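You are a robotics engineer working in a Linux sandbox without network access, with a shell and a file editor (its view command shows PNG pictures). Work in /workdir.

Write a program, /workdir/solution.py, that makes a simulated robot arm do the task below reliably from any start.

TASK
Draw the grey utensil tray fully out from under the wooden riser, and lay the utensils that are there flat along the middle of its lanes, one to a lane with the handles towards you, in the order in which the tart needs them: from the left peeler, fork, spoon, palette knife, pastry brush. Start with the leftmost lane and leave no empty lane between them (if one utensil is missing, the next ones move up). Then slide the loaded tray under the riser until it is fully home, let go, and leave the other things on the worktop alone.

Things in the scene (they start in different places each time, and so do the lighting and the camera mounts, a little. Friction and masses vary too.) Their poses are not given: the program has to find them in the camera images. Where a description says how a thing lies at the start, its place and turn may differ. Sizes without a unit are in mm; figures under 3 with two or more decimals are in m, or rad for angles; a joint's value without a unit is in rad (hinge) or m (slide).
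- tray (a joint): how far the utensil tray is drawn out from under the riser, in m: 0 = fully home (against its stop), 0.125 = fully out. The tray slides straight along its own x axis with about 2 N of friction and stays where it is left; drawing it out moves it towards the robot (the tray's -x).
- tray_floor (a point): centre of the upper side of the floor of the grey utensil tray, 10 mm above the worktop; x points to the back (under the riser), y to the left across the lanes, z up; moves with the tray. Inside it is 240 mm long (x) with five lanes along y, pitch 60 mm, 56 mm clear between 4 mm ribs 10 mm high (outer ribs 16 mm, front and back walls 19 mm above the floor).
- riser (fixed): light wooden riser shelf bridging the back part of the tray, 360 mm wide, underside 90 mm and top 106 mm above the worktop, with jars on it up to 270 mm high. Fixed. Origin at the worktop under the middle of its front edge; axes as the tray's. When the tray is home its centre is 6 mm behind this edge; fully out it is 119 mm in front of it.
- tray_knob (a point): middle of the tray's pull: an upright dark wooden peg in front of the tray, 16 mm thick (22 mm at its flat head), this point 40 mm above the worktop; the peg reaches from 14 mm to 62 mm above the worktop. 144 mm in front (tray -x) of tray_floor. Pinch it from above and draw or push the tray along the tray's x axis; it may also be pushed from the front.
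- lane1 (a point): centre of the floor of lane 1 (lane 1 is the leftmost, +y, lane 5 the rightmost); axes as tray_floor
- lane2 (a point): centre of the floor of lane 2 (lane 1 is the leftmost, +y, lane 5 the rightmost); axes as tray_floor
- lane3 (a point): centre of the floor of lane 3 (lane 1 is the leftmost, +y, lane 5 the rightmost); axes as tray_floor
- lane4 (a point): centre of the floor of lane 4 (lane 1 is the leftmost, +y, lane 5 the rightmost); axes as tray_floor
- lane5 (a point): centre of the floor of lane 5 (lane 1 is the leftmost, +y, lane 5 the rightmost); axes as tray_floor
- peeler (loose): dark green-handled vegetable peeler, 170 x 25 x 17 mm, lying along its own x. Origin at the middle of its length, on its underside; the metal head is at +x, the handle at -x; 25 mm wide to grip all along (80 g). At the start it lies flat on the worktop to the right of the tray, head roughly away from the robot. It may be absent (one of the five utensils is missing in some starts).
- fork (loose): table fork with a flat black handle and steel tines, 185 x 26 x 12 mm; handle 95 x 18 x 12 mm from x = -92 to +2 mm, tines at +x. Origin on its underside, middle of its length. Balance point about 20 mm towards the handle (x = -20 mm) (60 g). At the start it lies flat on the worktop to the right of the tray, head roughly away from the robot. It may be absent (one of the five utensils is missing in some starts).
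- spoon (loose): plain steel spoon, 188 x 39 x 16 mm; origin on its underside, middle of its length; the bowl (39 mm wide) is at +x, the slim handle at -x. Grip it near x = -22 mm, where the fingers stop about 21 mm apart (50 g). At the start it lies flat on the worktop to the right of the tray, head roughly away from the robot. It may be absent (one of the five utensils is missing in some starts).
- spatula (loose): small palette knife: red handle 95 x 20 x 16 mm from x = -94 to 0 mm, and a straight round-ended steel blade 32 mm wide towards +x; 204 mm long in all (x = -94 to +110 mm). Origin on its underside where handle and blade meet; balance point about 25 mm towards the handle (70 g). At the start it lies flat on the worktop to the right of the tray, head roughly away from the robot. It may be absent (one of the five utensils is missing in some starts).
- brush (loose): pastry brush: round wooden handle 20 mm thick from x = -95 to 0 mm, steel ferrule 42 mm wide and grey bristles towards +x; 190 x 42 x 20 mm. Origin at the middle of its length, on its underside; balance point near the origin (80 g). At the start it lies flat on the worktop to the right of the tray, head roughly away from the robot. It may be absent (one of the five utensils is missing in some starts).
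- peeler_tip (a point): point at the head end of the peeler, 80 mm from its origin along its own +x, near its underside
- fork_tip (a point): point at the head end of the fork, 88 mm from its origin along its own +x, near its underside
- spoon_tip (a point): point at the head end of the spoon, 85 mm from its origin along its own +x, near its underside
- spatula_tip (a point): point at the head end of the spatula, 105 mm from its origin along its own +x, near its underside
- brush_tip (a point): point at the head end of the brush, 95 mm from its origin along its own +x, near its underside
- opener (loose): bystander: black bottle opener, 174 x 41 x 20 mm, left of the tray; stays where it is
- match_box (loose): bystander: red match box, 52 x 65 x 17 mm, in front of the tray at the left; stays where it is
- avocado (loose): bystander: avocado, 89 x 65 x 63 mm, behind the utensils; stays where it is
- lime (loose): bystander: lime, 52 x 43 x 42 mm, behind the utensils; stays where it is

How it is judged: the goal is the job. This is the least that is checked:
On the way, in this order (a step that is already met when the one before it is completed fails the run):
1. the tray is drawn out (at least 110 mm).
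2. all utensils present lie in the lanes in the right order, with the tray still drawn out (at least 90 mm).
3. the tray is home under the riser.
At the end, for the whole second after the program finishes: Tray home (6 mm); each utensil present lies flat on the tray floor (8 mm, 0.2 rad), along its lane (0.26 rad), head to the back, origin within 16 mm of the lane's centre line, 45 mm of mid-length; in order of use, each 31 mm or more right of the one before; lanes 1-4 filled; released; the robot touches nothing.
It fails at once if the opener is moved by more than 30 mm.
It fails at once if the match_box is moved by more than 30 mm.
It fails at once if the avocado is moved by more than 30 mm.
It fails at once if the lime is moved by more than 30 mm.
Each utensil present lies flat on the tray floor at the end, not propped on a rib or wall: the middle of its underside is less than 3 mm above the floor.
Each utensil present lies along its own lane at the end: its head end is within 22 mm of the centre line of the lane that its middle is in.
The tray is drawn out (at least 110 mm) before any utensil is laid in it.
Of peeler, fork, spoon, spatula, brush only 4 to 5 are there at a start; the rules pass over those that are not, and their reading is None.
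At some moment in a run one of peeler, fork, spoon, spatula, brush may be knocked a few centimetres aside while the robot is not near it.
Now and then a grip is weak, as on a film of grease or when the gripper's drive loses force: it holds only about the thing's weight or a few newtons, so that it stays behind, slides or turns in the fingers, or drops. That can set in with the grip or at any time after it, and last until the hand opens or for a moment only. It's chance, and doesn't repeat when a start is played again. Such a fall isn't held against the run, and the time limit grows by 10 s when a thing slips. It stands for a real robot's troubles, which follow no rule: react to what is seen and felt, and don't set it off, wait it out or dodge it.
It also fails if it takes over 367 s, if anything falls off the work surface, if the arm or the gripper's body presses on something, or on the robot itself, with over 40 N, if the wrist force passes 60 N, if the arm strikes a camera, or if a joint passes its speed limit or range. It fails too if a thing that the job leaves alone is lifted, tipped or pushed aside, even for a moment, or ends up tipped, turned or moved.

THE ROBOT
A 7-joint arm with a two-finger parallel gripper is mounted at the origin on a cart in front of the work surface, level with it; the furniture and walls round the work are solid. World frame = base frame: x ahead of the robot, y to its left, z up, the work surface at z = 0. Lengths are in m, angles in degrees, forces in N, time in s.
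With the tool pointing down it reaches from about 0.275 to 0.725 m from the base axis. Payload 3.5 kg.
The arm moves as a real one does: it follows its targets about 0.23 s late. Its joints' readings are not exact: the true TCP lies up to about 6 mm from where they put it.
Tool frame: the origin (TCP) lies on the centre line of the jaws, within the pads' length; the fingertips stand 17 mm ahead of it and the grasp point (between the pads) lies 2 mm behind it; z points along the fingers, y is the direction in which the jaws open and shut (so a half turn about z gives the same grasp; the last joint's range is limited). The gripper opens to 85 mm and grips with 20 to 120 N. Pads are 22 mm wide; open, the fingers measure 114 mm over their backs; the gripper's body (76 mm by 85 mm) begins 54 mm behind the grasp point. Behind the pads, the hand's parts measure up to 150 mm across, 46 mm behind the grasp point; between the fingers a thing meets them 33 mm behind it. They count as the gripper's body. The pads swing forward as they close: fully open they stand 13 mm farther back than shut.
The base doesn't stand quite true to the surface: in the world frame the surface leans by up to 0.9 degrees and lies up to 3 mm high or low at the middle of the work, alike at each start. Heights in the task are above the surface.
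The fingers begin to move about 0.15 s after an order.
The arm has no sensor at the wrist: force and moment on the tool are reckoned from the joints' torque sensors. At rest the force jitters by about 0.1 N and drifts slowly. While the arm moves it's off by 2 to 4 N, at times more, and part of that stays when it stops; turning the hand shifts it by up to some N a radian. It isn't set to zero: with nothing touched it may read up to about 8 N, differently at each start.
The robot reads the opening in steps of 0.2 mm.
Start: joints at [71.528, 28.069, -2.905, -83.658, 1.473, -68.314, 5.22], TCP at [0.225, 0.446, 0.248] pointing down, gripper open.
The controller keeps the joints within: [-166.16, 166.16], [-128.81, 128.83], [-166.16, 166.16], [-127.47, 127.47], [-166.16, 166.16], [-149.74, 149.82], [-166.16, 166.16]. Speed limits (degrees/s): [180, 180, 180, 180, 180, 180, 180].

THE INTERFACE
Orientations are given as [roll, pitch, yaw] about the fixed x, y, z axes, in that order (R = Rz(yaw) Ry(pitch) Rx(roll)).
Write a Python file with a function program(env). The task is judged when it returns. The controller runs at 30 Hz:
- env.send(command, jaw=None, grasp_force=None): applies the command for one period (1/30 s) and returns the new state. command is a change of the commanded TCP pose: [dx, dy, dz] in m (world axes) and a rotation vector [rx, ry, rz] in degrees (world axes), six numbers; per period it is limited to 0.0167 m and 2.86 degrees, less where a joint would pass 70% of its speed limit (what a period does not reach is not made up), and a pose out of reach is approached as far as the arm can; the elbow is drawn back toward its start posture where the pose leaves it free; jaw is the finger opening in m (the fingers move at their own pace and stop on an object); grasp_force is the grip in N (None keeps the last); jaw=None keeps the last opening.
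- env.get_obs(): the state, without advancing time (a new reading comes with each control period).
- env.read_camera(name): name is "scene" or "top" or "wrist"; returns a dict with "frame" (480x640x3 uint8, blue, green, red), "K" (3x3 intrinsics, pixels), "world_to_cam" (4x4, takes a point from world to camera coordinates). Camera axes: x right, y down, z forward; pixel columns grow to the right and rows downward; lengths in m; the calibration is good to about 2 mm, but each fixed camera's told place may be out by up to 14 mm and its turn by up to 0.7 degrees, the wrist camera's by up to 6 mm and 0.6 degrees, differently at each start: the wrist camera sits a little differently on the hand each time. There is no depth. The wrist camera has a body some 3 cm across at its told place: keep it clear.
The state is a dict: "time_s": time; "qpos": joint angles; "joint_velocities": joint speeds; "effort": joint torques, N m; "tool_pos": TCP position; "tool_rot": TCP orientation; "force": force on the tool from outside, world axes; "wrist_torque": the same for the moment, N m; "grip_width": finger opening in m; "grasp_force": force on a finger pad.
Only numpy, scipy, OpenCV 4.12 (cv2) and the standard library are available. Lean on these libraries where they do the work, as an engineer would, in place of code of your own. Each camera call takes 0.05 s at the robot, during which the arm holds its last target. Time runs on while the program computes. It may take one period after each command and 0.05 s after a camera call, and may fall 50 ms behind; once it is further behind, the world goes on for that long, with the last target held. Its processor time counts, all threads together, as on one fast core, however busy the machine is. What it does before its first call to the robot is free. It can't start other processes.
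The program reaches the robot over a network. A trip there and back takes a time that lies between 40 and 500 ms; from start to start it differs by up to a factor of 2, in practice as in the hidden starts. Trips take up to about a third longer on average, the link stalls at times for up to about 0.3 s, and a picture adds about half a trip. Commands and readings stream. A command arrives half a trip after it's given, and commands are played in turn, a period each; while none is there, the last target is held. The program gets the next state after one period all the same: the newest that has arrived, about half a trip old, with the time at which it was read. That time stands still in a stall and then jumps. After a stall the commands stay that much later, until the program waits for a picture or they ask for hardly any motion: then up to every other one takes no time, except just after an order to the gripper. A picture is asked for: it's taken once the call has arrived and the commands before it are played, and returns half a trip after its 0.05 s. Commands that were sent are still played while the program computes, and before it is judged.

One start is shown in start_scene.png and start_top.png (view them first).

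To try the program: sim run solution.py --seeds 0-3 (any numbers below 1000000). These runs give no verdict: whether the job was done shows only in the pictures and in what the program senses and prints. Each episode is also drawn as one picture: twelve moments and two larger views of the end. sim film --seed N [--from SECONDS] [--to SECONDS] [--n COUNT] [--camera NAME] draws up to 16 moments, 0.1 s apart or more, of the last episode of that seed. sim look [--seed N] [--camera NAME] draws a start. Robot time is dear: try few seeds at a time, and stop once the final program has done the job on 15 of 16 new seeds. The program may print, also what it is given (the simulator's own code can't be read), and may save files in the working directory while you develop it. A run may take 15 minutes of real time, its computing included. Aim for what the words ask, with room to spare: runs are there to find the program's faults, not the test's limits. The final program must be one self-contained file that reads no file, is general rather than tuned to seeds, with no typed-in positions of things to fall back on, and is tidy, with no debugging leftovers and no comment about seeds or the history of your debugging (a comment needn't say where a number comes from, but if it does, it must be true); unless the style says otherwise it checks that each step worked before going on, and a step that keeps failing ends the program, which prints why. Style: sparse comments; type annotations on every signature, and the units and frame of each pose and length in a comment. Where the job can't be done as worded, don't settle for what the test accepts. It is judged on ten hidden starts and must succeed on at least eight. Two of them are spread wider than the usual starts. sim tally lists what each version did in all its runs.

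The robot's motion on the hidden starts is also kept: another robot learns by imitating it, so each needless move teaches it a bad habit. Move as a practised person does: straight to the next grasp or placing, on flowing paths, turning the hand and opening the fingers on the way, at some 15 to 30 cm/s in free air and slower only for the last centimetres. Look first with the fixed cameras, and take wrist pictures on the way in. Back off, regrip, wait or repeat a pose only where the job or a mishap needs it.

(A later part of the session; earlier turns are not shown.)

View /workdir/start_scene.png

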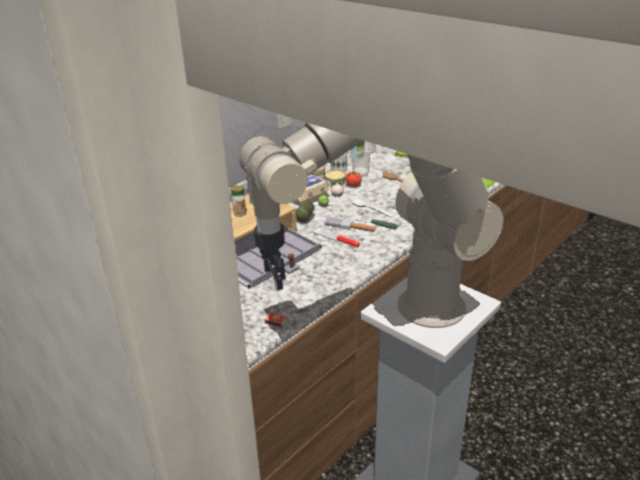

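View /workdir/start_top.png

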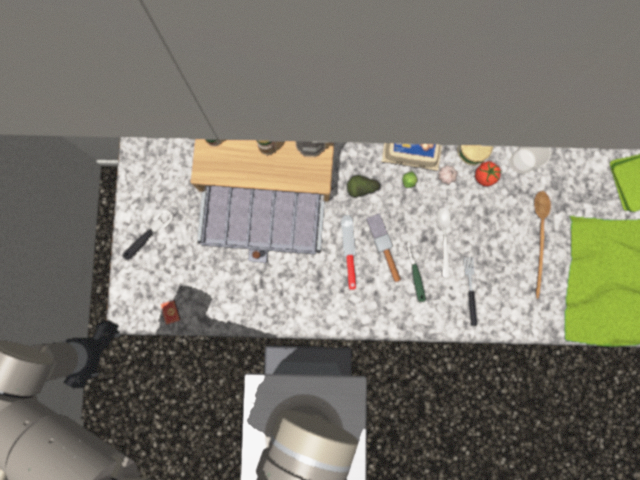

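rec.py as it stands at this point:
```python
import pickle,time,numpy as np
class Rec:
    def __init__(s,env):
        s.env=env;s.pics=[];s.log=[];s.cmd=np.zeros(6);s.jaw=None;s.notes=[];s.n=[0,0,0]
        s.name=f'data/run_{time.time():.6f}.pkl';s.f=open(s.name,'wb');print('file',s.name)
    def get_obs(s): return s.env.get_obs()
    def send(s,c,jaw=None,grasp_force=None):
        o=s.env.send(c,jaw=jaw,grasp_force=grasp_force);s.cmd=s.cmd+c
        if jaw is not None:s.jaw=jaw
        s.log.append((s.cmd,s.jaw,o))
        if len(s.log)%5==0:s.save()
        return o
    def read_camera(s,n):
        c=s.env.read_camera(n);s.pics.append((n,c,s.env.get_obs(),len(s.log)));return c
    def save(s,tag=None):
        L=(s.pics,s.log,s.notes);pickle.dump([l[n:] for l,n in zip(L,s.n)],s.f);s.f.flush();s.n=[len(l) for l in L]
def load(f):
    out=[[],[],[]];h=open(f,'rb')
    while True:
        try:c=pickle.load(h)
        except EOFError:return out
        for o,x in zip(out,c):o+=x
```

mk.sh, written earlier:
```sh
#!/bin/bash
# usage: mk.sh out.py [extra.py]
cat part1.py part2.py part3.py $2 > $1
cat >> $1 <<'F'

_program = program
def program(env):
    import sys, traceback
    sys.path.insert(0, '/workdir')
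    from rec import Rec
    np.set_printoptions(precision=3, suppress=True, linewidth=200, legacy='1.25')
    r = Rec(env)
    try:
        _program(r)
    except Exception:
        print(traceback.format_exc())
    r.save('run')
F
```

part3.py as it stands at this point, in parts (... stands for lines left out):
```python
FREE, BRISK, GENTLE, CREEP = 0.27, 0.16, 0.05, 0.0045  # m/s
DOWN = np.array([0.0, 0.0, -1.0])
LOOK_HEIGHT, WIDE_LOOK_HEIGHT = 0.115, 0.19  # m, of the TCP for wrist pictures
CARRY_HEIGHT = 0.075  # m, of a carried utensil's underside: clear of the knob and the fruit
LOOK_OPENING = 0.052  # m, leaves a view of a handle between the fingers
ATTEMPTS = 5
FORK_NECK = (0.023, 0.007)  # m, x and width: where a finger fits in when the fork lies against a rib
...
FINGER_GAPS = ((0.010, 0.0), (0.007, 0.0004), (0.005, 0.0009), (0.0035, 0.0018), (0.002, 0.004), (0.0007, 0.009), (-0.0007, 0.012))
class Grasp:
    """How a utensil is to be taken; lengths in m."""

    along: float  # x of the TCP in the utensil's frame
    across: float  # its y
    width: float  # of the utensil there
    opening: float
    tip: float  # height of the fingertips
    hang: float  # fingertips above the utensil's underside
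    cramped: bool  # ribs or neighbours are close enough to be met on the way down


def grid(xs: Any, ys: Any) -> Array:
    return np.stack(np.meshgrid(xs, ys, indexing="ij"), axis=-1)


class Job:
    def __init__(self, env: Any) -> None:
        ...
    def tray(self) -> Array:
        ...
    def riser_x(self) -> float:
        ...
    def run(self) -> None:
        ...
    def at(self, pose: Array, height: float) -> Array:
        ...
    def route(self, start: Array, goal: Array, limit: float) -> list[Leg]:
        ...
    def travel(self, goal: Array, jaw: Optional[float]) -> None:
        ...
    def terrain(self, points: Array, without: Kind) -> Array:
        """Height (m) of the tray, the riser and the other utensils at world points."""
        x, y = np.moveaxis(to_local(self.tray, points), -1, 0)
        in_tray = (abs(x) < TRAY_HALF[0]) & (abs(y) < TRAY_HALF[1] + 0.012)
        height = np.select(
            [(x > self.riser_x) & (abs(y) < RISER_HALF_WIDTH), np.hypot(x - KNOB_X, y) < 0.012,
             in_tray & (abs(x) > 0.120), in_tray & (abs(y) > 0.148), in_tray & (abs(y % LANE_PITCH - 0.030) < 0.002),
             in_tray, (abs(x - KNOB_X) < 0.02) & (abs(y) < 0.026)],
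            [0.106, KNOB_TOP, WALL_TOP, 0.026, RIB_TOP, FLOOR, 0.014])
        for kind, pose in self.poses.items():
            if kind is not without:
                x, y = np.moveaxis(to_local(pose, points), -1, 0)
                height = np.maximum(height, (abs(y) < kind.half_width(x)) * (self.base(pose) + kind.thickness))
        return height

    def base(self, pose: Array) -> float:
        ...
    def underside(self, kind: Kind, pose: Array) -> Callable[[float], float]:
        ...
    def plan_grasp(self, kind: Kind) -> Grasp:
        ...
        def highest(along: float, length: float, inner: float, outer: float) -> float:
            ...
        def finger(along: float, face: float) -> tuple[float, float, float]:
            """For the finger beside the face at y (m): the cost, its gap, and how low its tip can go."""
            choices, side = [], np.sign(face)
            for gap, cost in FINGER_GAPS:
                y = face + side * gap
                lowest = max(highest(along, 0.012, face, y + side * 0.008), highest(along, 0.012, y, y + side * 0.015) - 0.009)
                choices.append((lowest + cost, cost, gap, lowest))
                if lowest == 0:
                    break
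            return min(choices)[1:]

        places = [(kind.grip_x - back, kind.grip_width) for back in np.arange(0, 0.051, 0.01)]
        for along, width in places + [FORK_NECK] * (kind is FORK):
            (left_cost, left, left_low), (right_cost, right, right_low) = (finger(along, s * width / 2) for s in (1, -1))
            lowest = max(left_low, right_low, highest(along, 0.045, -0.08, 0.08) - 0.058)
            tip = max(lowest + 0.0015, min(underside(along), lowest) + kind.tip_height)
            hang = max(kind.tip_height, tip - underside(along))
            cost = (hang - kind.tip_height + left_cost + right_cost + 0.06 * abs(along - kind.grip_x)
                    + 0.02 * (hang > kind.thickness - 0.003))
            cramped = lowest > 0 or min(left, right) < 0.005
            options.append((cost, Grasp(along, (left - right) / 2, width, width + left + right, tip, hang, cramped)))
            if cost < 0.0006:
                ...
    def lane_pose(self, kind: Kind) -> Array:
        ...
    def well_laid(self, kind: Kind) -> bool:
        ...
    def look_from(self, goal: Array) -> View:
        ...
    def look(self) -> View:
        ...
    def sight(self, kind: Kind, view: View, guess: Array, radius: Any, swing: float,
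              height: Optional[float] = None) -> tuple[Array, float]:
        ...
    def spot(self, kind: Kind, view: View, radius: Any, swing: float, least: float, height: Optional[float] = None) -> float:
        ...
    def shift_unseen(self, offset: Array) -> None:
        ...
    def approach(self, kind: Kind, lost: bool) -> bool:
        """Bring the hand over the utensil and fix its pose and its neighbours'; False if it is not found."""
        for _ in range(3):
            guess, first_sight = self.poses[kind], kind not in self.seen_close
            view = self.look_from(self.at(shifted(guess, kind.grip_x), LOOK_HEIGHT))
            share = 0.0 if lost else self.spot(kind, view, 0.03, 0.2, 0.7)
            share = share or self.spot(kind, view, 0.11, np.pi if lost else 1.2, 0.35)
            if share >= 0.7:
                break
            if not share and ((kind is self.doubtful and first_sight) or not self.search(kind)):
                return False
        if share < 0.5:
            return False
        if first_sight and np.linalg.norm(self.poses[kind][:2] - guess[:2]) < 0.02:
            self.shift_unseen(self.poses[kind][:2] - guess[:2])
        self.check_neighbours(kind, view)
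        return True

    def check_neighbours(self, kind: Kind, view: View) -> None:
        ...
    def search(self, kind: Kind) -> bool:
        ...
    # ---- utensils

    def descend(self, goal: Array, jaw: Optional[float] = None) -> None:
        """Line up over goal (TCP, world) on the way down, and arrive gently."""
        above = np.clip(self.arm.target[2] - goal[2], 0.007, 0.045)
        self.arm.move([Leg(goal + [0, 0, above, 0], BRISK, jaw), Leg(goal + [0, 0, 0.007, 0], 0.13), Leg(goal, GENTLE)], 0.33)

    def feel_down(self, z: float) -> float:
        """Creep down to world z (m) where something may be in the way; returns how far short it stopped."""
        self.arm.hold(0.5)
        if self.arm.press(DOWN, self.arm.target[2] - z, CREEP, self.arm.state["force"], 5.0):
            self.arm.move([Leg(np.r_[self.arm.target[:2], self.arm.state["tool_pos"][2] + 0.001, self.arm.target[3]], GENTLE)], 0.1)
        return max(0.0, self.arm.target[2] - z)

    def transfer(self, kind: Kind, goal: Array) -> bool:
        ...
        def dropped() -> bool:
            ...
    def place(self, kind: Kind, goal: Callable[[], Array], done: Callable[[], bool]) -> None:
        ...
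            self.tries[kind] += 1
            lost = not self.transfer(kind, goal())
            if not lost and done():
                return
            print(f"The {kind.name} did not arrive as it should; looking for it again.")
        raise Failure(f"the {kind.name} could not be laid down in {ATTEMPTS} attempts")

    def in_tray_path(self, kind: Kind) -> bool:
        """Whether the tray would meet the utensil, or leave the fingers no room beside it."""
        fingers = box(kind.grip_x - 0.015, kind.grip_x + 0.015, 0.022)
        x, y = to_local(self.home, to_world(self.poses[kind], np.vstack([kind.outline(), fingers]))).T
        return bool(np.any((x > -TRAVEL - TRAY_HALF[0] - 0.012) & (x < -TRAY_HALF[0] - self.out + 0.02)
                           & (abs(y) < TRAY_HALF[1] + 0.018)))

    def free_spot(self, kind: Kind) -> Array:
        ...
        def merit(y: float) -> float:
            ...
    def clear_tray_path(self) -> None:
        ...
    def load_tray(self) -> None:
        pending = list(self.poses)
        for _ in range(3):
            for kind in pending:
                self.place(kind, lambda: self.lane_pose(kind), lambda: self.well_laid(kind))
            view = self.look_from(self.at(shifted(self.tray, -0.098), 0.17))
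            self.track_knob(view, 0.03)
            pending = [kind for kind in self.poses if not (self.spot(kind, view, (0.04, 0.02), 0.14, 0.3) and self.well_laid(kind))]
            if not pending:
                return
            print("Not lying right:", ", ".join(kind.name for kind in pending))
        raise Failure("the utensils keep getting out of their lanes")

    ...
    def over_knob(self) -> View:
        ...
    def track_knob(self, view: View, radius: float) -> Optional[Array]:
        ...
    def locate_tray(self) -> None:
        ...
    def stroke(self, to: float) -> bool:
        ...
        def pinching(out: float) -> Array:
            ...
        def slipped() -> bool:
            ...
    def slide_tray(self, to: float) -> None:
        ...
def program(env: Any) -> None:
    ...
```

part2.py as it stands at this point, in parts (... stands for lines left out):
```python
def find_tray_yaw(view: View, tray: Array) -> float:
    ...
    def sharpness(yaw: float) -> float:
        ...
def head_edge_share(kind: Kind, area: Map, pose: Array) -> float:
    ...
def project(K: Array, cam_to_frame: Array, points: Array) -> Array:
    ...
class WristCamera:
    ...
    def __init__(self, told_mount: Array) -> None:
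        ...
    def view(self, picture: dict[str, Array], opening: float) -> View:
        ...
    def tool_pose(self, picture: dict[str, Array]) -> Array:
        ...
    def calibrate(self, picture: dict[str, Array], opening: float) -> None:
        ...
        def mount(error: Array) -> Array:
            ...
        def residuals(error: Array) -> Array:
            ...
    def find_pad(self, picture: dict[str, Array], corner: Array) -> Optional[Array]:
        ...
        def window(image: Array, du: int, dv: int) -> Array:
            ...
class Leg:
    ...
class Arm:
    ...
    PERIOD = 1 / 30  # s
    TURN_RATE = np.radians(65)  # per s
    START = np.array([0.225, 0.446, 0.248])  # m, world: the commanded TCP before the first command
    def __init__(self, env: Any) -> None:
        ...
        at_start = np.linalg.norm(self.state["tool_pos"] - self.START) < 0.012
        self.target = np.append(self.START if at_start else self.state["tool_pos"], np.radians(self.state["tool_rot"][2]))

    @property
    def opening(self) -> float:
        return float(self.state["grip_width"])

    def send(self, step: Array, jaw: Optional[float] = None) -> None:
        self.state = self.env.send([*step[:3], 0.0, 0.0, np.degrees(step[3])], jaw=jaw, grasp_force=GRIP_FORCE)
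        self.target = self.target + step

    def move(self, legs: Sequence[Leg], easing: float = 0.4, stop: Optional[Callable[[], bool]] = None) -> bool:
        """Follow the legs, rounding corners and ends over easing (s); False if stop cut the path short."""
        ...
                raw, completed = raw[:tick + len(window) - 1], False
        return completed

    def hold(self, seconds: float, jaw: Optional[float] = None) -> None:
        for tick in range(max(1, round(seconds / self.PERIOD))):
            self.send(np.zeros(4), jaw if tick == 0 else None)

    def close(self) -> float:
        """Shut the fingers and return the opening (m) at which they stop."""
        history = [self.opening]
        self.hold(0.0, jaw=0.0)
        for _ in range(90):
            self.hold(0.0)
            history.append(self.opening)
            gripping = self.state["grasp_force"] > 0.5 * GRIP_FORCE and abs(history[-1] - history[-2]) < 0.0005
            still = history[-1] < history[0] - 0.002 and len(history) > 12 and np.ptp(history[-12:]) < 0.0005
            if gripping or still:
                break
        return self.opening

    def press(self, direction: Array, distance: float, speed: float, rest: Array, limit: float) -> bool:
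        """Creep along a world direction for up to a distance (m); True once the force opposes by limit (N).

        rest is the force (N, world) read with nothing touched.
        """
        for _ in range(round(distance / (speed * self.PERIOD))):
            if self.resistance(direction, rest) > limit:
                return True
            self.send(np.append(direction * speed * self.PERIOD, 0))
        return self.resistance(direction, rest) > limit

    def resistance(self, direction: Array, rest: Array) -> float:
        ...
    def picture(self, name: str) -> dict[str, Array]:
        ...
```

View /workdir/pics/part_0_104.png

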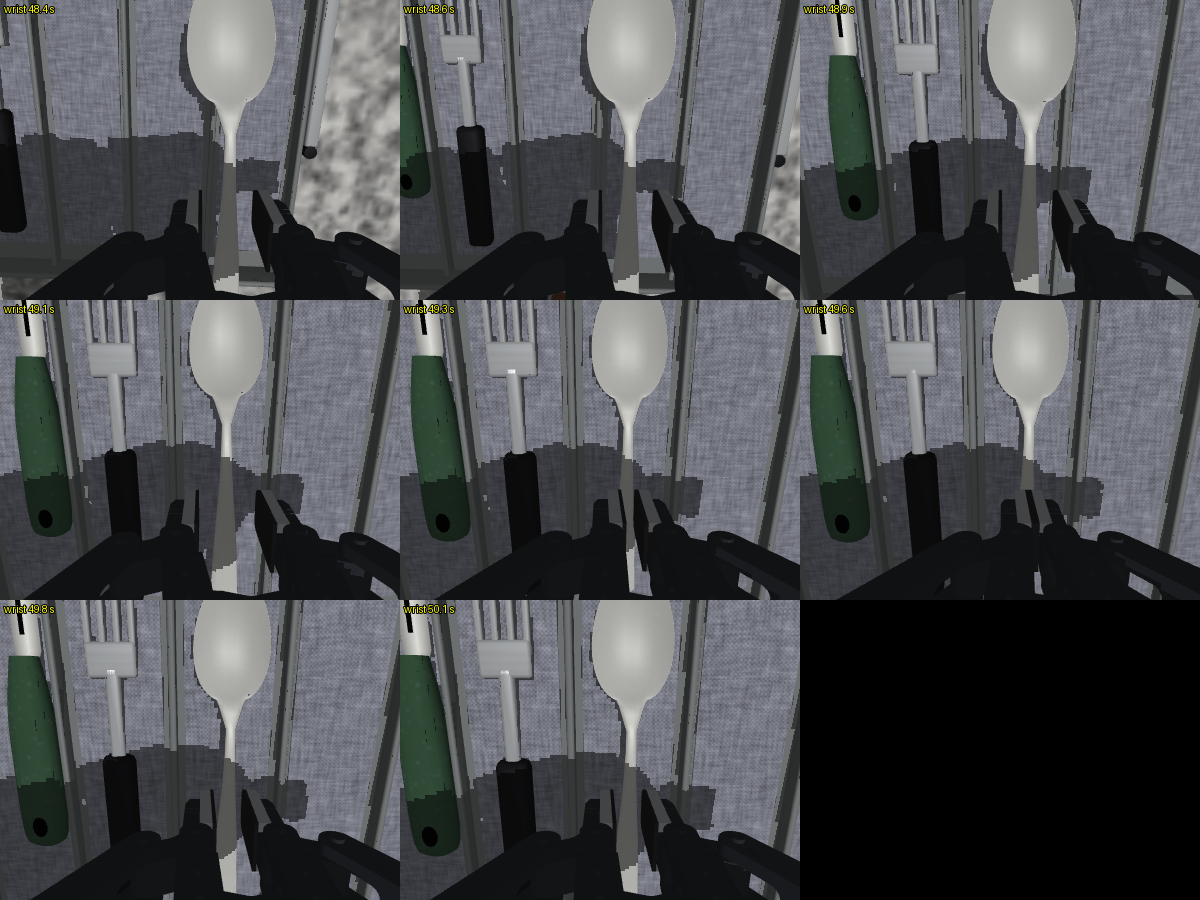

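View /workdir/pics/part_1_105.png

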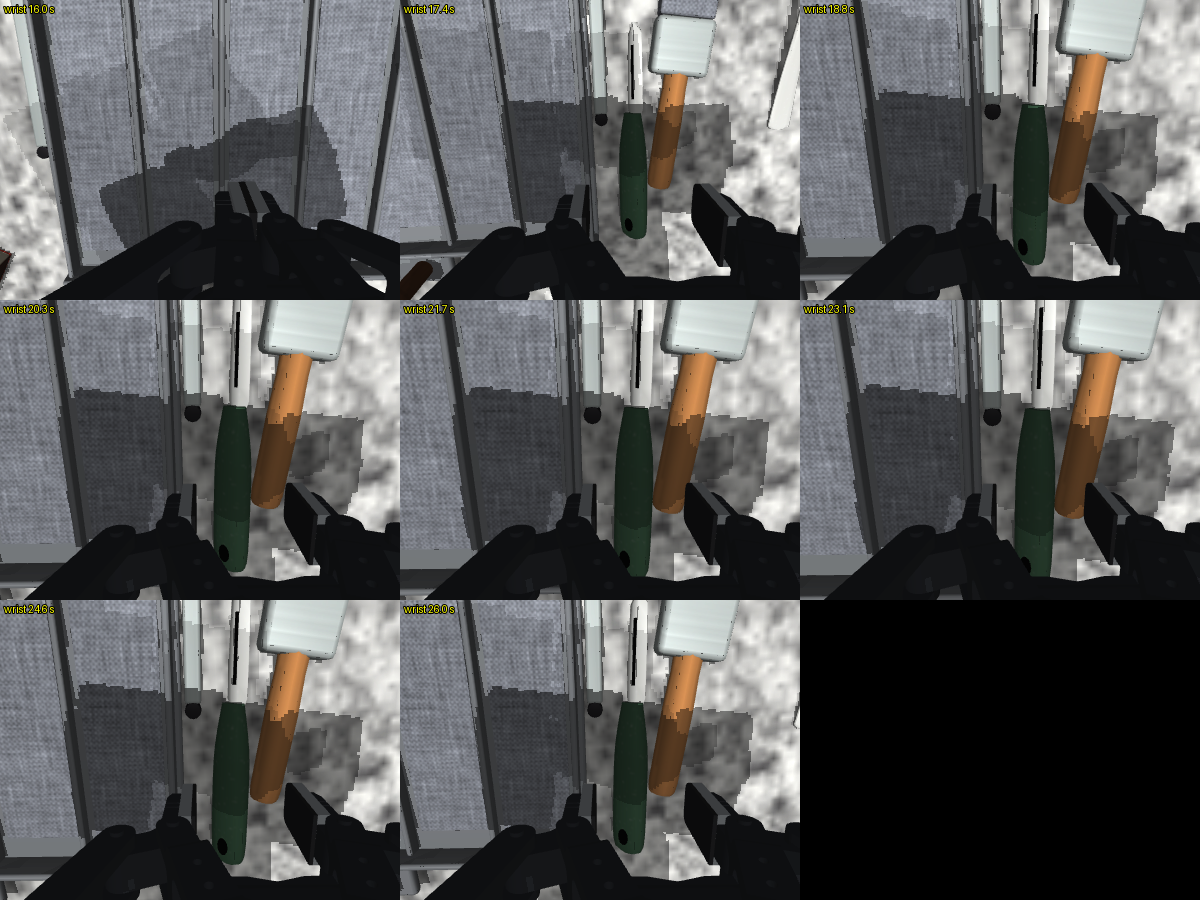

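```bash
cd /workdir && cat > t_slip.py <<'E'
from rec import load
import numpy as np
for f,t0 in (('data/run_1799226674.312.pkl',22.6),('data/run_1799226675.496.pkl',12.0),('data/run_1799226980.212.pkl',22.0),('data/run_1799226675.496.pkl',15.9)):
    log=load(f)[1];print(f)
    print(' '.join(f"{o['time_s']-t0:.2f}:{o['grip_width']*1e3:.1f}/{o['grasp_force']:.0f}/z{o['tool_pos'][2]*1e3:.0f}" for c,j,o in log[::2] if t0-.3<o['time_s']<t0+1.4))
E
python3 t_slip.py
cat > t_rail.py <<'E'
exec(open('part1.py').read())
from rec import load
pics,log,notes=load('data/run_1799227312.190.pkl');outs=[]
for i in (20,21):
    n=[n for n in notes if n[0]==i][0];v=View(pics[i][1]['frame'],n[2],n[3],None);tray=n[13]
    row=[]
    for h in (0.0,.013,.026):
        M=np.eye(3);M[:2,:2]=turn(tray[2]);M[:2,2]=tray[:2]
        S=np.array([[0,-.00025,.06],[-.00025,0,-.12],[0,0,1]])
        im=cv2.warpPerspective(v.frame,v.ground_to_pixel(h)@M@S,(320,480),flags=WARP)
        for y in range(130,200,10):cv2.line(im,((y-120)*4,0),((y-120)*4,12),(0,255,255));cv2.putText(im,str(y),((y-120)*4-12,24),0,.35,(0,0,255))
        for x in range(-50,60,10):cv2.putText(im,str(x),(0,(60-x)*4),0,.35,(0,0,255))
        row.append(im)
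    outs.append(np.hstack(row))
n=[n for n in notes if n[0]==max(k[0] for k in notes if k[1]=='peeler')][0]
cv2.imwrite('m.png',np.vstack(outs))
E
python3 t_rail.py
```

View /workdir/m.png

```text
data/run_1799226674.312.pkl
-0.23:38.0/0/z24 -0.20:38.0/0/z24 -0.13:36.7/0/z23 -0.04:23.4/0/z22 0.00:17.3/16/z22 0.07:17.3/24/z22 0.17:17.3/23/z22 0.22:17.3/23/z22 0.32:17.9/2/z21 0.38:17.9/2/z21 0.42:17.9/2/z21 0.52:17.9/2/z21 0.58:17.9/2/z21 0.64:17.9/2/z22 0.72:17.9/1/z25 0.78:17.8/0/z31 0.85:8.0/0/z39 0.91:0.5/0/z47 0.97:0.0/0/z57 0.98:0.0/0/z58 0.98:0.0/0/z58 0.98:0.0/0/z58 1.25:0.0/0/z90 1.31:0.0/0/z92 1.37:0.0/0/z94
data/run_1799226675.496.pkl
-0.27:45.0/0/z27 -0.20:45.0/0/z26 -0.13:37.8/0/z25 -0.06:26.7/0/z25 0.00:24.4/22/z25 0.05:24.4/23/z25 0.13:24.4/23/z25 0.20:24.4/23/z24 0.26:24.9/5/z24 0.32:24.9/2/z24 0.40:24.9/1/z23 0.47:24.9/1/z24 0.53:24.9/2/z24 0.61:24.9/1/z26 0.68:24.9/1/z32 0.73:21.6/0/z38 0.79:12.1/0/z47 0.87:0.8/0/z58 0.91:0.0/0/z64 1.01:0.0/0/z78 1.07:0.0/0/z85 1.14:0.0/0/z92 1.21:0.0/0/z96 1.26:0.0/0/z97 1.32:0.0/0/z99
data/run_1799226980.212.pkl
-0.26:42.0/0/z24 -0.19:42.0/0/z24 -0.14:42.0/0/z24 -0.07:34.9/0/z24 0.00:24.4/25/z24 0.06:24.4/22/z24 0.13:24.4/22/z24 0.20:24.4/23/z24 0.27:24.7/9/z24 0.34:24.7/8/z23 0.39:24.7/7/z23 0.48:24.7/7/z23 0.54:24.7/7/z24 0.61:24.7/7/z25 0.68:24.7/5/z30 0.74:22.9/0/z37 0.81:12.1/0/z46 0.86:4.0/0/z53 0.94:0.0/0/z65 1.01:0.0/0/z75 1.07:0.0/0/z83 1.14:0.0/0/z90 1.18:0.0/0/z93 1.27:0.0/0/z97 1.33:0.0/0/z98
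data/run_1799226675.496.pkl
-0.28:45.0/0/z27 -0.22:45.0/0/z26 -0.13:36.7/0/z25 -0.08:28.1/0/z25 -0.03:24.4/22/z25 0.06:24.4/23/z25 0.12:24.4/23/z25 0.19:24.4/23/z25 0.26:24.4/23/z25 0.31:24.4/24/z25 0.39:24.4/24/z25 0.46:24.4/22/z25 0.53:24.4/22/z26 0.59:24.4/22/z30 0.66:24.4/22/z38 0.73:24.4/22/z49 0.80:24.4/22/z59 0.87:24.4/22/z69 0.92:24.4/22/z76 0.99:24.4/22/z85 1.03:24.4/22/z89 1.12:24.4/22/z95 1.18:24.4/22/z97 1.27:24.4/22/z99 1.32:24.4/22/z99 1.37:24.4/22/z100
```

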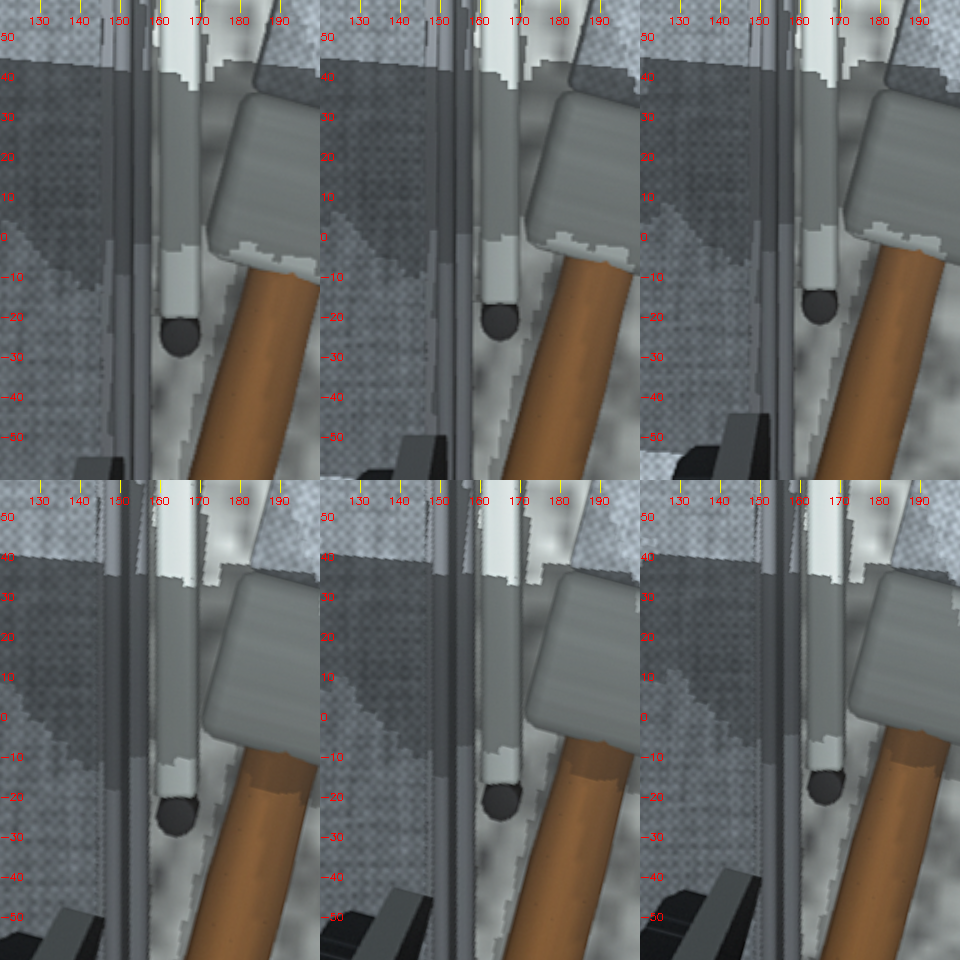

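```bash
cd /workdir && cat > t_rail.py <<'E'
exec(open('part1.py').read())
from rec import load
outs=[]
for f,i,sg in (('data/run_1799226674.355.pkl',19,1),('data/run_1799226980.225.pkl',4,1)):
    pics,log,notes=load(f)
    n=[n for n in notes if n[0]==i][0];v=View(pics[i][1]['frame'],n[2],n[3],None);tray=n[13]
    print(to_local(tray,n[3][:2,3]),n[3][2,3])
    row=[]
    for h in (0.0,.01,.02,.03):
        M=np.eye(3);M[:2,:2]=turn(tray[2]);M[:2,2]=tray[:2]
        S=np.array([[0,-.00025,.06],[-.00025,0,-.12],[0,0,1]])
        im=cv2.warpPerspective(v.frame,v.ground_to_pixel(h)@M@S,(320,480),flags=WARP)
        for y in range(130,200,10):cv2.line(im,((y-120)*4,0),((y-120)*4,480 if y in(160,170) else 12),(0,255,255));cv2.putText(im,str(y),((y-120)*4-12,24),0,.35,(0,0,255))
        for x in range(-50,60,10):cv2.putText(im,str(x),(0,(60-x)*4),0,.35,(0,0,255))
        row.append(im)
    outs.append(np.hstack(row))
cv2.imwrite('m.png',np.vstack(outs))
E
python3 t_rail.py
```

View /workdir/m.png

```text
[-0.00982293 -0.00215641] 0.27865907732055106
[-0.01821762 -0.22152829] 0.23773202537115629
```

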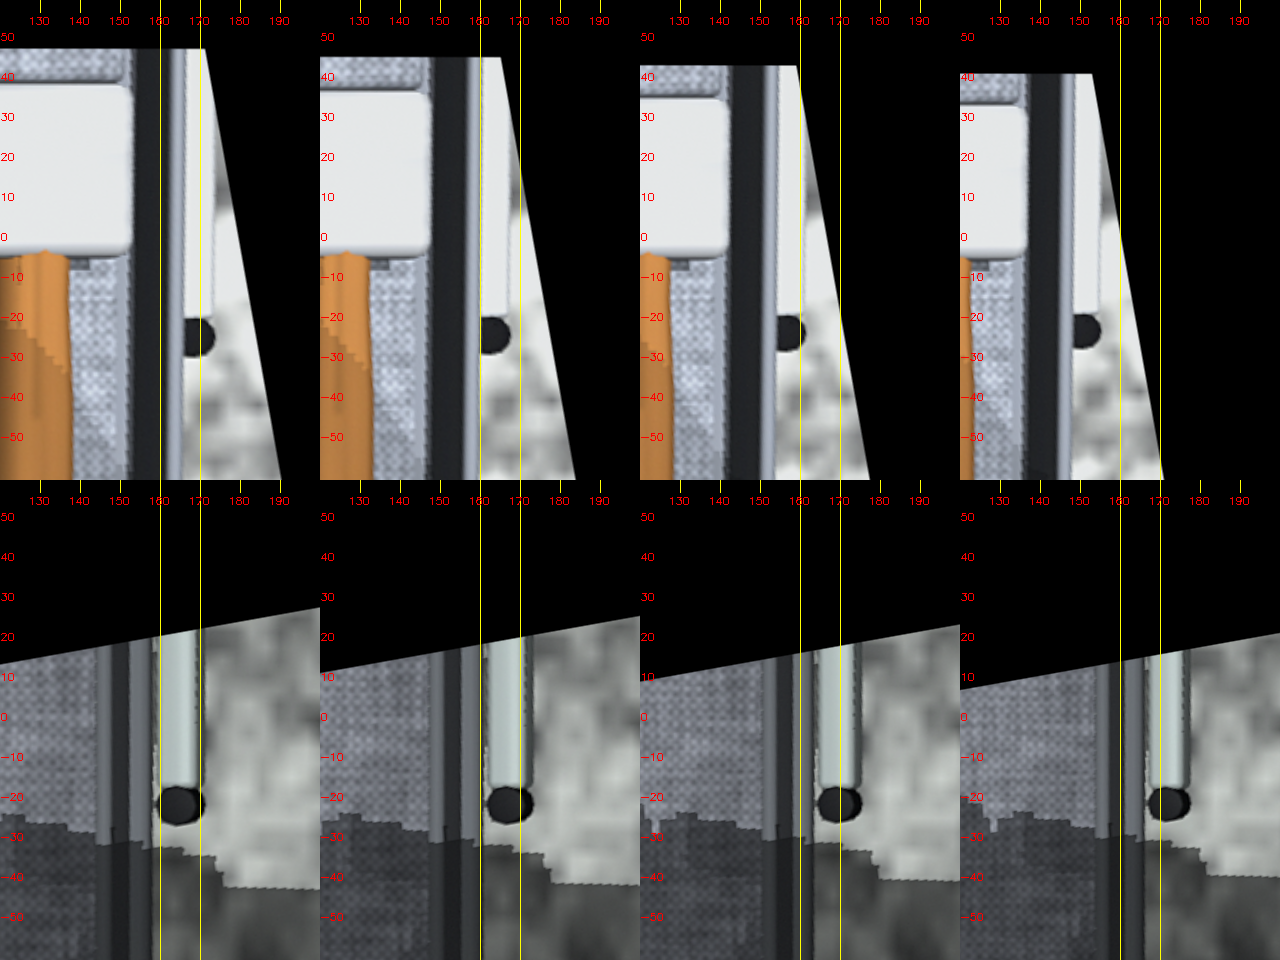

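```bash
cd /workdir && python3 - <<'E'
s=open('part3.py').read()
def rep(a,b):
    global s
    assert s.count(a)==1,a
    s=s.replace(a,b)
old=s[s.index("        in_tray = (abs(x) < TRAY_HALF[0]) & (abs(y) < TRAY_HALF[1] + 0.012)"):s.index("        for kind, pose in self.poses.items():\n            if kind is not without")]
rep(old,'''        in_tray = (abs(x) < TRAY_HALF[0]) & (abs(y) < TRAY_HALF[1])
        parts = (
            (0.106, (x > self.riser_x) & (abs(y) < RISER_HALF_WIDTH)),
            (KNOB_TOP, np.hypot(x - KNOB_X, y) < 0.012),
            (WALL_TOP, in_tray & (abs(x) > 0.120)),
            (0.026, in_tray & (abs(abs(y) - 0.151) < 0.003)),  # outer ribs
            (RIB_TOP, in_tray & (abs(y % LANE_PITCH - 0.030) < 0.002)),
            (FLOOR, in_tray),
            (0.014, (abs(x - KNOB_X) < 0.02) & (abs(y) < 0.026)),  # the knob's foot
            (0.009, (x > self.out - 0.155) & (abs(y) < 0.171)),  # rails
        )
        height = np.select([where for _, where in parts], [top for top, _ in parts])
''')
rep("""    hang: float  # fingertips above the utensil's underside
    cramped: bool  # ribs or neighbours are close enough to be met on the way down
""","""    cramped: bool  # ribs or neighbours are close enough to be met on the way down
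    blocked: bool  # they keep the fingers from getting a hold
""")
rep("""            cost = (hang - kind.tip_height + left_cost + right_cost + 0.06 * abs(along - kind.grip_x)
                    + 0.02 * (hang > kind.thickness - 0.003))
            cramped = lowest > 0 or min(left, right) < 0.005
            options.append((cost, Grasp(along, (left - right) / 2, width, width + left + right, tip, hang, cramped)))
""","""            cramped, blocked = lowest > 0 or min(left, right) < 0.005, hang > kind.thickness - 0.003
            cost = hang - kind.tip_height + left_cost + right_cost + 0.06 * abs(along - kind.grip_x) + 0.02 * blocked
            options.append((cost, Grasp(along, (left - right) / 2, width, width + left + right, tip, cramped, blocked)))
""")
old=s[s.index("    def feel_down("):s.index("    def in_tray_path(")]
new='''    def feel_down(self, z: float) -> None:
        """Creep down to world z (m), or until something is in the way."""
        self.arm.hold(0.5)
        if self.arm.press(DOWN, self.arm.target[2] - z, CREEP, self.arm.state["force"], 5.0):
            relief = self.arm.state["tool_pos"][2] + 0.001 - self.arm.target[2]
            self.arm.move([Leg(self.arm.target + [0, 0, relief, 0], GENTLE)], 0.1)

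    def grip(self, kind: Kind, grasp: Grasp) -> float:
        """Go down and shut the fingers; returns how high (m) their tips are above the floor under the utensil."""
        pose, base = shifted(self.poses[kind], grasp.along, grasp.across), self.base(self.poses[kind])
        on_floor = self.at(pose, base + fingertip_z(grasp.width))
        low = on_floor + [0, 0, grasp.tip - base, 0]
        if grasp.cramped:
            self.descend(low + [0, 0, 0.003 if grasp.blocked else kind.thickness, 0], grasp.opening)
            as_deep_as_possible = grasp.blocked or self.tries[kind] > 2
            self.feel_down(on_floor[2] + kind.tip_height if as_deep_as_possible else low[2])
        else:
            self.descend(low, grasp.opening)
        self.arm.close()
        return float(self.arm.target[2] - on_floor[2])

    def transfer(self, kind: Kind, grasp: Grasp, goal: Array) -> bool:
        """Pick the utensil up from under the hand and lay it at the goal pose; False if it was lost on the way."""
        hang = min(self.grip(kind, grasp), kind.thickness - 0.002)  # m, fingertips above its underside
        width = self.arm.opening
        print(f"  t={self.arm.state['time_s']:.1f} {kind.name} {np.round(list(vars(grasp).values()), 4)} width {width:.4f} F {self.arm.state['force']}")  # DEV
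        if width < 0.004:
            self.arm.hold(0.3, grasp.opening)
            return False

        def dropped() -> bool:
            """Whether the fingers have shut on nothing; until then the utensil's pose follows the hand."""
            if self.arm.opening > width - 0.003:
                hand = np.append(self.arm.state["tool_pos"][:2], np.radians(self.arm.state["tool_rot"][2]))
                self.poses[kind] = shifted(hand, -grasp.along)
            return self.arm.opening < 0.5 * width

        # The carry ends with the fingertips still clear of a utensil that has fallen onto the ribs.
        tip, base, place = fingertip_z(width), self.base(goal), shifted(goal, grasp.along)
        poised = self.at(place, base + RIB_TOP - FLOOR + kind.thickness + tip)
        short_way = np.linalg.norm(self.arm.target[:2] - place[:2]) < 0.04
        carry = hang + tip + (WALL_TOP + 0.012 if short_way else CARRY_HEIGHT)
        lifted, over = self.at(self.arm.target[[0, 1, 3]], carry), self.at(place, carry)
        limit = to_local(self.tray, place[:2])[0] if base else 1.0
        if not self.arm.move([Leg(lifted, BRISK), *self.route(lifted, over, limit), Leg(poised, 0.13)], 0.47, dropped):
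            return False
        picture = self.arm.picture("wrist")
        if self.arm.opening < width - 0.002 or not self.arm.gripping:
            self.arm.hold(0.25)
        if dropped():
            return False

        tool = self.camera.tool_pose(picture)
        held = shifted(np.append(tool[:2, 3], np.arctan2(tool[1, 0], tool[0, 0])), -grasp.along)
        height = tool[2, 3] - worktop_z(held) - tip - hang + kind.thickness / 2
        play = 0.01 if grasp.width < kind.grip_width else 0.03  # m that it could have slid; little at the fork's neck
        seen, share = self.sight(kind, self.camera.view(picture, self.arm.opening), held, (play, 0.002), 0.0, height)
        slid = to_local(held, seen[:2])[0] if share > 0.15 else 0.0
        laid = self.at(shifted(place, -slid if abs(slid) > 0.008 else 0.0), base + hang + 0.0008 + tip)
        self.set_down(laid, share > 0.15 and self.arm.gripping)
        self.poses[kind] = goal
        return self.spot(kind, self.look(), (0.02, 0.006), 0.0, 0.15, base + kind.thickness / 2) > 0

    def set_down(self, goal: Array, well_held: bool) -> None:
        """Lower the hand to goal (TCP, world) and let go."""
        # Ordered to just under the handle's width, the fingers grip as before but cannot shut over a fallen one.
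        self.arm.hold(0.0, self.arm.opening - 0.001)
        if well_held:
            self.arm.move([Leg(goal + [0, 0, 0.006, 0], 0.1), Leg(goal, GENTLE)], 0.27)
            self.arm.hold(0.1)
        else:
            self.arm.move([Leg(np.r_[goal[:2], self.arm.target[2:]], GENTLE)], 0.2)
            self.feel_down(goal[2])
        self.arm.hold(0.23, self.arm.opening + 0.006)

    def place(self, kind: Kind, goal: Callable[[], Array], done: Callable[[], bool], can_wait: bool = False) -> None:
        """Move the utensil to the goal pose, taking it again as often as mishaps demand.

        If it can wait, one that its neighbours hem in is left until they are gone.
        """
        lost = False
        for _ in range(ATTEMPTS):
            if not self.approach(kind, lost):
                if kind is not self.doubtful or self.tries[kind]:
                    raise Failure(f"the {kind.name} is nowhere to be seen lying flat")
                del self.poses[kind]
                return
            grasp = self.plan_grasp(kind)
            if done() or (can_wait and grasp.blocked):
                return
            self.tries[kind] += 1
            lost = not self.transfer(kind, grasp, goal())
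            if not lost and done():
                return
            print(f"The {kind.name} did not arrive as it should; looking for it again.")
        raise Failure(f"the {kind.name} could not be laid down in {ATTEMPTS} attempts")

'''
rep(old,new)
rep("""        for _ in range(3):
            for kind in pending:
                self.place(kind, lambda: self.lane_pose(kind), lambda: self.well_laid(kind))
""","""        for lap in range(4):
            for kind in pending:
                can_wait = lap == 0 and kind is not pending[-1]
                self.place(kind, lambda: self.lane_pose(kind), lambda: self.well_laid(kind), can_wait)
""")
open('part3.py','w').write(s)
s=open('part2.py').read()
rep("""    def send(self, step""","""    @property
    def gripping(self) -> bool:
        return bool(self.state["grasp_force"] > 0.5 * GRIP_FORCE)

    def send(self, step""")
old=s[s.index("    def close(self)"):s.index("    def press(")]
rep(old,'''    def close(self) -> None:
        """Shut the fingers and wait until they stop."""
        history = [self.opening]
        self.hold(0.0, jaw=0.0)
        for _ in range(90):
            self.hold(0.0)
            history.append(self.opening)
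            still = history[-1] < history[0] - 0.002 and len(history) > 12 and np.ptp(history[-12:]) < 0.0005
            if still or (self.gripping and abs(history[-1] - history[-2]) < 0.0005):
                return

''')
open('part2.py','w').write(s)
E
./mk.sh dev2.py drop.py && sim run dev2.py --seeds 103-106 | grep -v '^        sight\| look [0-9]' | cut -c1-190
```

```text
seed 103: ran (77.46 s, 1.84 s of it while the program computed)
  peaks (forces smoothed over 0.04 s; joint_speed as a share of its limit): {'wrist_N': 25.72, 'joint_speed': 0.24}
  printed:
    file data/run_1799227676.122058.pkl
    tray [0.63 0.18 0.09] 0.0255 palet [ 0.409 -0.446 -0.132] 0.69 peele [ 0.417 -0.311  0.094] 0.53 brush [ 0.51  -0.195  0.146] 0.52 fork [ 0.432 -0.072 -0.001] 0.70 spoon [ 0.421 -0.384 -
      knob [  4.219 -21.75 ] 0.77 [4.637 5.137]
      t=6.6 stroke held True felt True w 0.0206 F 8.8 [  9.353  -6.863 -10.997] out 0.1241
      knob out 0.1236 across -0.0005 score 0.71
      t=11.4 peeler [-0.02   0.     0.025  0.045  0.005  0.     0.   ] width 0.0244 F [-1.933 -1.159  6.164]
       INJECT drop at 12.0 [ 0.395 -0.342  0.028]
    The peeler did not arrive as it should; looking for it again.
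      t=16.0 peeler [-0.02   0.     0.025  0.045  0.005  0.     0.   ] width 0.0244 F [-0.892 -1.276 11.103]
      t=25.0 fork [-0.02   0.     0.018  0.038  0.003  0.     0.   ] width 0.0173 F [-0.665 -2.327 11.866]
    The fork did not arrive as it should; looking for it again.
      t=28.7 fork [-0.02   0.     0.018  0.038  0.003  0.     0.   ] width 0.0173 F [-0.529 -2.239 14.182]
      t=37.6 spoon [-0.022  0.     0.025  0.045  0.003  0.     0.   ] width 0.0259 F [-0.716 -0.489 11.908]
       INJECT drop at 40.3 [0.469 0.018 0.099]
    The spoon did not arrive as it should; looking for it again.
      t=47.0 palette knife [-0.025  0.     0.02   0.04   0.004  0.     0.   ] width 0.0194 F [-1.635  0.876  8.828]
       INJECT drop at 48.9 [ 0.423 -0.345  0.099]
    The palette knife did not arrive as it should; looking for it again.
      t=53.4 palette knife [-0.025  0.     0.02   0.04   0.004  0.     0.   ] width 0.0194 F [-0.655 -2.27   5.675]
      t=60.8 brush [-0.017  0.     0.02   0.04   0.004  0.     0.   ] width 0.0181 F [-0.369 -1.532  7.788]
       INJECT drop at 61.7 [ 0.491 -0.227  0.068]
    The brush did not arrive as it should; looking for it again.
      t=65.7 brush [-0.017  0.     0.02   0.04   0.004  0.     0.   ] width 0.0181 F [ 0.301 -1.377  6.992]
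      knob out 0.1242 across -0.0003 score 0.73
      t=74.6 stroke held True felt True w 0.0206 F 8.4 [-8.145 -2.98  18.484] out -0.0005
      knob out 0.0002 across -0.0003 score 0.71
    Done: peeler, fork, spoon, palette knife, brush laid in the tray, and the tray is home.
seed 104: ran (25.16 s, 1.62 s of it while the program computed)
  peaks (forces smoothed over 0.04 s; joint_speed as a share of its limit): {'wrist_N': 21.23, 'joint_speed': 0.24}
  printed:
    file data/run_1799227676.018510.pkl
    tray [0.629 0.144 0.042] 0.0021 palet [ 0.752 -0.471 -0.135] 0.16 peele [ 0.36  -0.335 -0.033] 0.61 brush [ 0.505 -0.128  0.301] 0.59 fork [ 0.402 -0.43  -0.103] 0.77 spoon [ 0.471 -0.22
      knob [21.498 -3.987] 0.82 [1.791 2.391]
      t=7.3 stroke held True felt True w 0.0206 F 8.3 [  8.562  -7.905 -16.734] out 0.1243
      knob out 0.1236 across 0.0001 score 0.71
      t=12.4 peeler [-0.02   0.     0.025  0.045  0.005  0.     0.   ] width 0.0244 F [-0.398 -4.636  5.89 ]
       INJECT drop at 15.0 [0.446 0.017 0.101]
    The peeler did not arrive as it should; looking for it again.
    Stopped: the peeler is nowhere to be seen lying flat.
seed 105: ran (65.96 s, 2.07 s of it while the program computed)
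  peaks (forces smoothed over 0.04 s; joint_speed as a share of its limit): {'wrist_N': 23.7, 'joint_speed': 0.26}
  printed:
    file data/run_1799227676.002544.pkl
    tray [ 0.622  0.119 -0.069] 0.0274 palet [ 0.473 -0.356  0.148] 0.74 peele [ 0.386 -0.447 -0.17 ] 0.57 brush [ 0.499 -0.089 -0.181] 0.55 fork [ 0.466 -0.261 -0.243] 0.74 spoon [ 0.539 -0
      knob [ -7.941 -18.865] 0.71 [-3.737 -3.937]
      t=6.5 stroke held True felt True w 0.0206 F 8.3 [ 7.902 -7.05  -7.167] out 0.1244
      knob out 0.1246 across -0.0001 score 0.71
      t=11.9 peeler [-0.02   0.     0.025  0.045  0.005  0.     0.   ] width 0.0244 F [ 4.962 -3.006  3.156]
       INJECT drop at 13.9 [ 0.391 -0.29   0.1  ]
    The peeler did not arrive as it should; looking for it again.
      t=19.7 peeler [-0.02   0.     0.025  0.045  0.005  0.     0.   ] width 0.0244 F [ 5.43  -4.448  3.705]
    The peeler did not arrive as it should; looking for it again.
      t=23.9 peeler [-0.02   0.     0.025  0.045  0.005  0.     0.   ] width 0.0244 F [ 1.802 -3.052  9.624]
      t=32.9 fork [-0.02   0.     0.018  0.038  0.003  0.     0.   ] width 0.0173 F [ 5.421 -4.471  2.869]
       INJECT drop at 34.3 [ 0.447 -0.192  0.097]
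    The fork did not arrive as it should; looking for it again.
      t=42.0 fork [ 0.023 -0.002  0.007  0.024  0.021  1.     0.   ] width 0.0000 F [ 5.832 -3.809  3.044]
    The fork did not arrive as it should; looking for it again.
      t=49.2 fork [ 0.023 -0.002  0.007  0.024  0.021  1.     0.   ] width 0.0241 F [ 0.155 -0.377 25.672]
    The fork did not arrive as it should; looking for it again.
      t=56.3 fork [ 0.023 -0.004  0.007  0.019  0.021  1.     0.   ] width 0.0189 F [ 0.337  2.331 26.435]
    The fork did not arrive as it should; looking for it again.
      t=64.2 fork [ 0.023 -0.003  0.007  0.022  0.021  1.     0.   ] width 0.0000 F [ 7.01  -4.748  8.489]
    The fork did not arrive as it should; looking for it again.
    Stopped: the fork could not be laid down in 5 attempts.
seed 106: ran (94.69 s, 2.02 s of it while the program computed)
  peaks (forces smoothed over 0.04 s; joint_speed as a share of its limit): {'wrist_N': 24.0, 'joint_speed': 0.23}
  printed:
    file data/run_1799227676.456672.pkl
    tray [ 0.671  0.14  -0.018] 0.029 palet [ 0.47  -0.097 -0.208] 0.65 peele [ 0.39  -0.502 -0.069] 0.60 brush [ 0.487 -0.286 -0.199] 0.52 fork [ 0.428 -0.188  0.19 ] 0.69 spoon [ 0.472 -0.
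      knob [ 7.008 10.013] 0.82 [-0.907 -1.007]
      t=7.5 stroke held True felt True w 0.0206 F 8.1 [  7.977  -5.728 -16.488] out 0.1246
      knob out 0.1246 across -0.0001 score 0.78
      t=13.4 peeler [-0.02   0.     0.025  0.045  0.005  0.     0.   ] width 0.0244 F [ 5.503 -1.923  2.203]
    The peeler did not arrive as it should; looking for it again.
      t=17.7 peeler [-0.02   0.     0.025  0.045  0.005  0.     0.   ] width 0.0244 F [ 4.304 -3.413  2.22 ]
    The peeler did not arrive as it should; looking for it again.
      t=22.0 peeler [-0.02   0.     0.025  0.045  0.005  0.     0.   ] width 0.0244 F [1.559 0.47  8.153]
      t=32.6 fork [-0.02   0.     0.018  0.038  0.003  0.     0.   ] width 0.0173 F [ 2.406 -2.151  2.076]
       INJECT drop at 33.1 [ 0.413 -0.187  0.022]
    The fork did not arrive as it should; looking for it again.
      t=37.7 fork [-0.02   0.     0.018  0.038  0.003  0.     0.   ] width 0.0173 F [ 1.129 -1.296 12.477]
      t=47.4 spoon [-0.022  0.     0.025  0.045  0.003  0.     0.   ] width 0.0259 F [1.592 0.555 9.653]
       INJECT drop at 49.7 [ 0.506 -0.034  0.099]
    The spoon did not arrive as it should; looking for it again.
      t=57.5 spoon [-0.022  0.002  0.025  0.042  0.021  1.     0.   ] width 0.0198 F [ 4.993 -1.509  0.78 ]
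      t=64.7 palette knife [-0.025  0.     0.02   0.04   0.004  0.     0.   ] width 0.0194 F [ 2.804 -1.129 14.382]
      t=72.5 brush [-0.017  0.     0.02   0.04   0.004  0.     0.   ] width 0.0181 F [ 3.36  -4.266  1.299]
       INJECT drop at 74.7 [ 0.527 -0.015  0.1  ]
    The brush did not arrive as it should; looking for it again.
      knob out 0.1241 across 0.0009 score 0.79
    Not lying right: fork
      t=83.5 fork [-0.02   0.     0.018  0.038  0.021  1.     1.   ] width 0.0168 F [ 1.396  1.314 18.078]
      knob out 0.1232 across 0.0010 score 0.80
      t=91.7 stroke held True felt True w 0.0206 F 8.6 [-8.564 -0.153 16.798] out -0.0008
      knob out 0.0002 across -0.0001 score 0.77
    Done: peeler, fork, spoon, palette knife, brush laid in the tray, and the tray is home.
seed 103 drawn, picture: /workdir/pics/film_30_103.png
seed 104 drawn, picture: /workdir/pics/film_30_104.png
seed 105 drawn, picture: /workdir/pics/film_30_105.png
seed 106 drawn, picture: /workdir/pics/film_30_106.png
4 run
```

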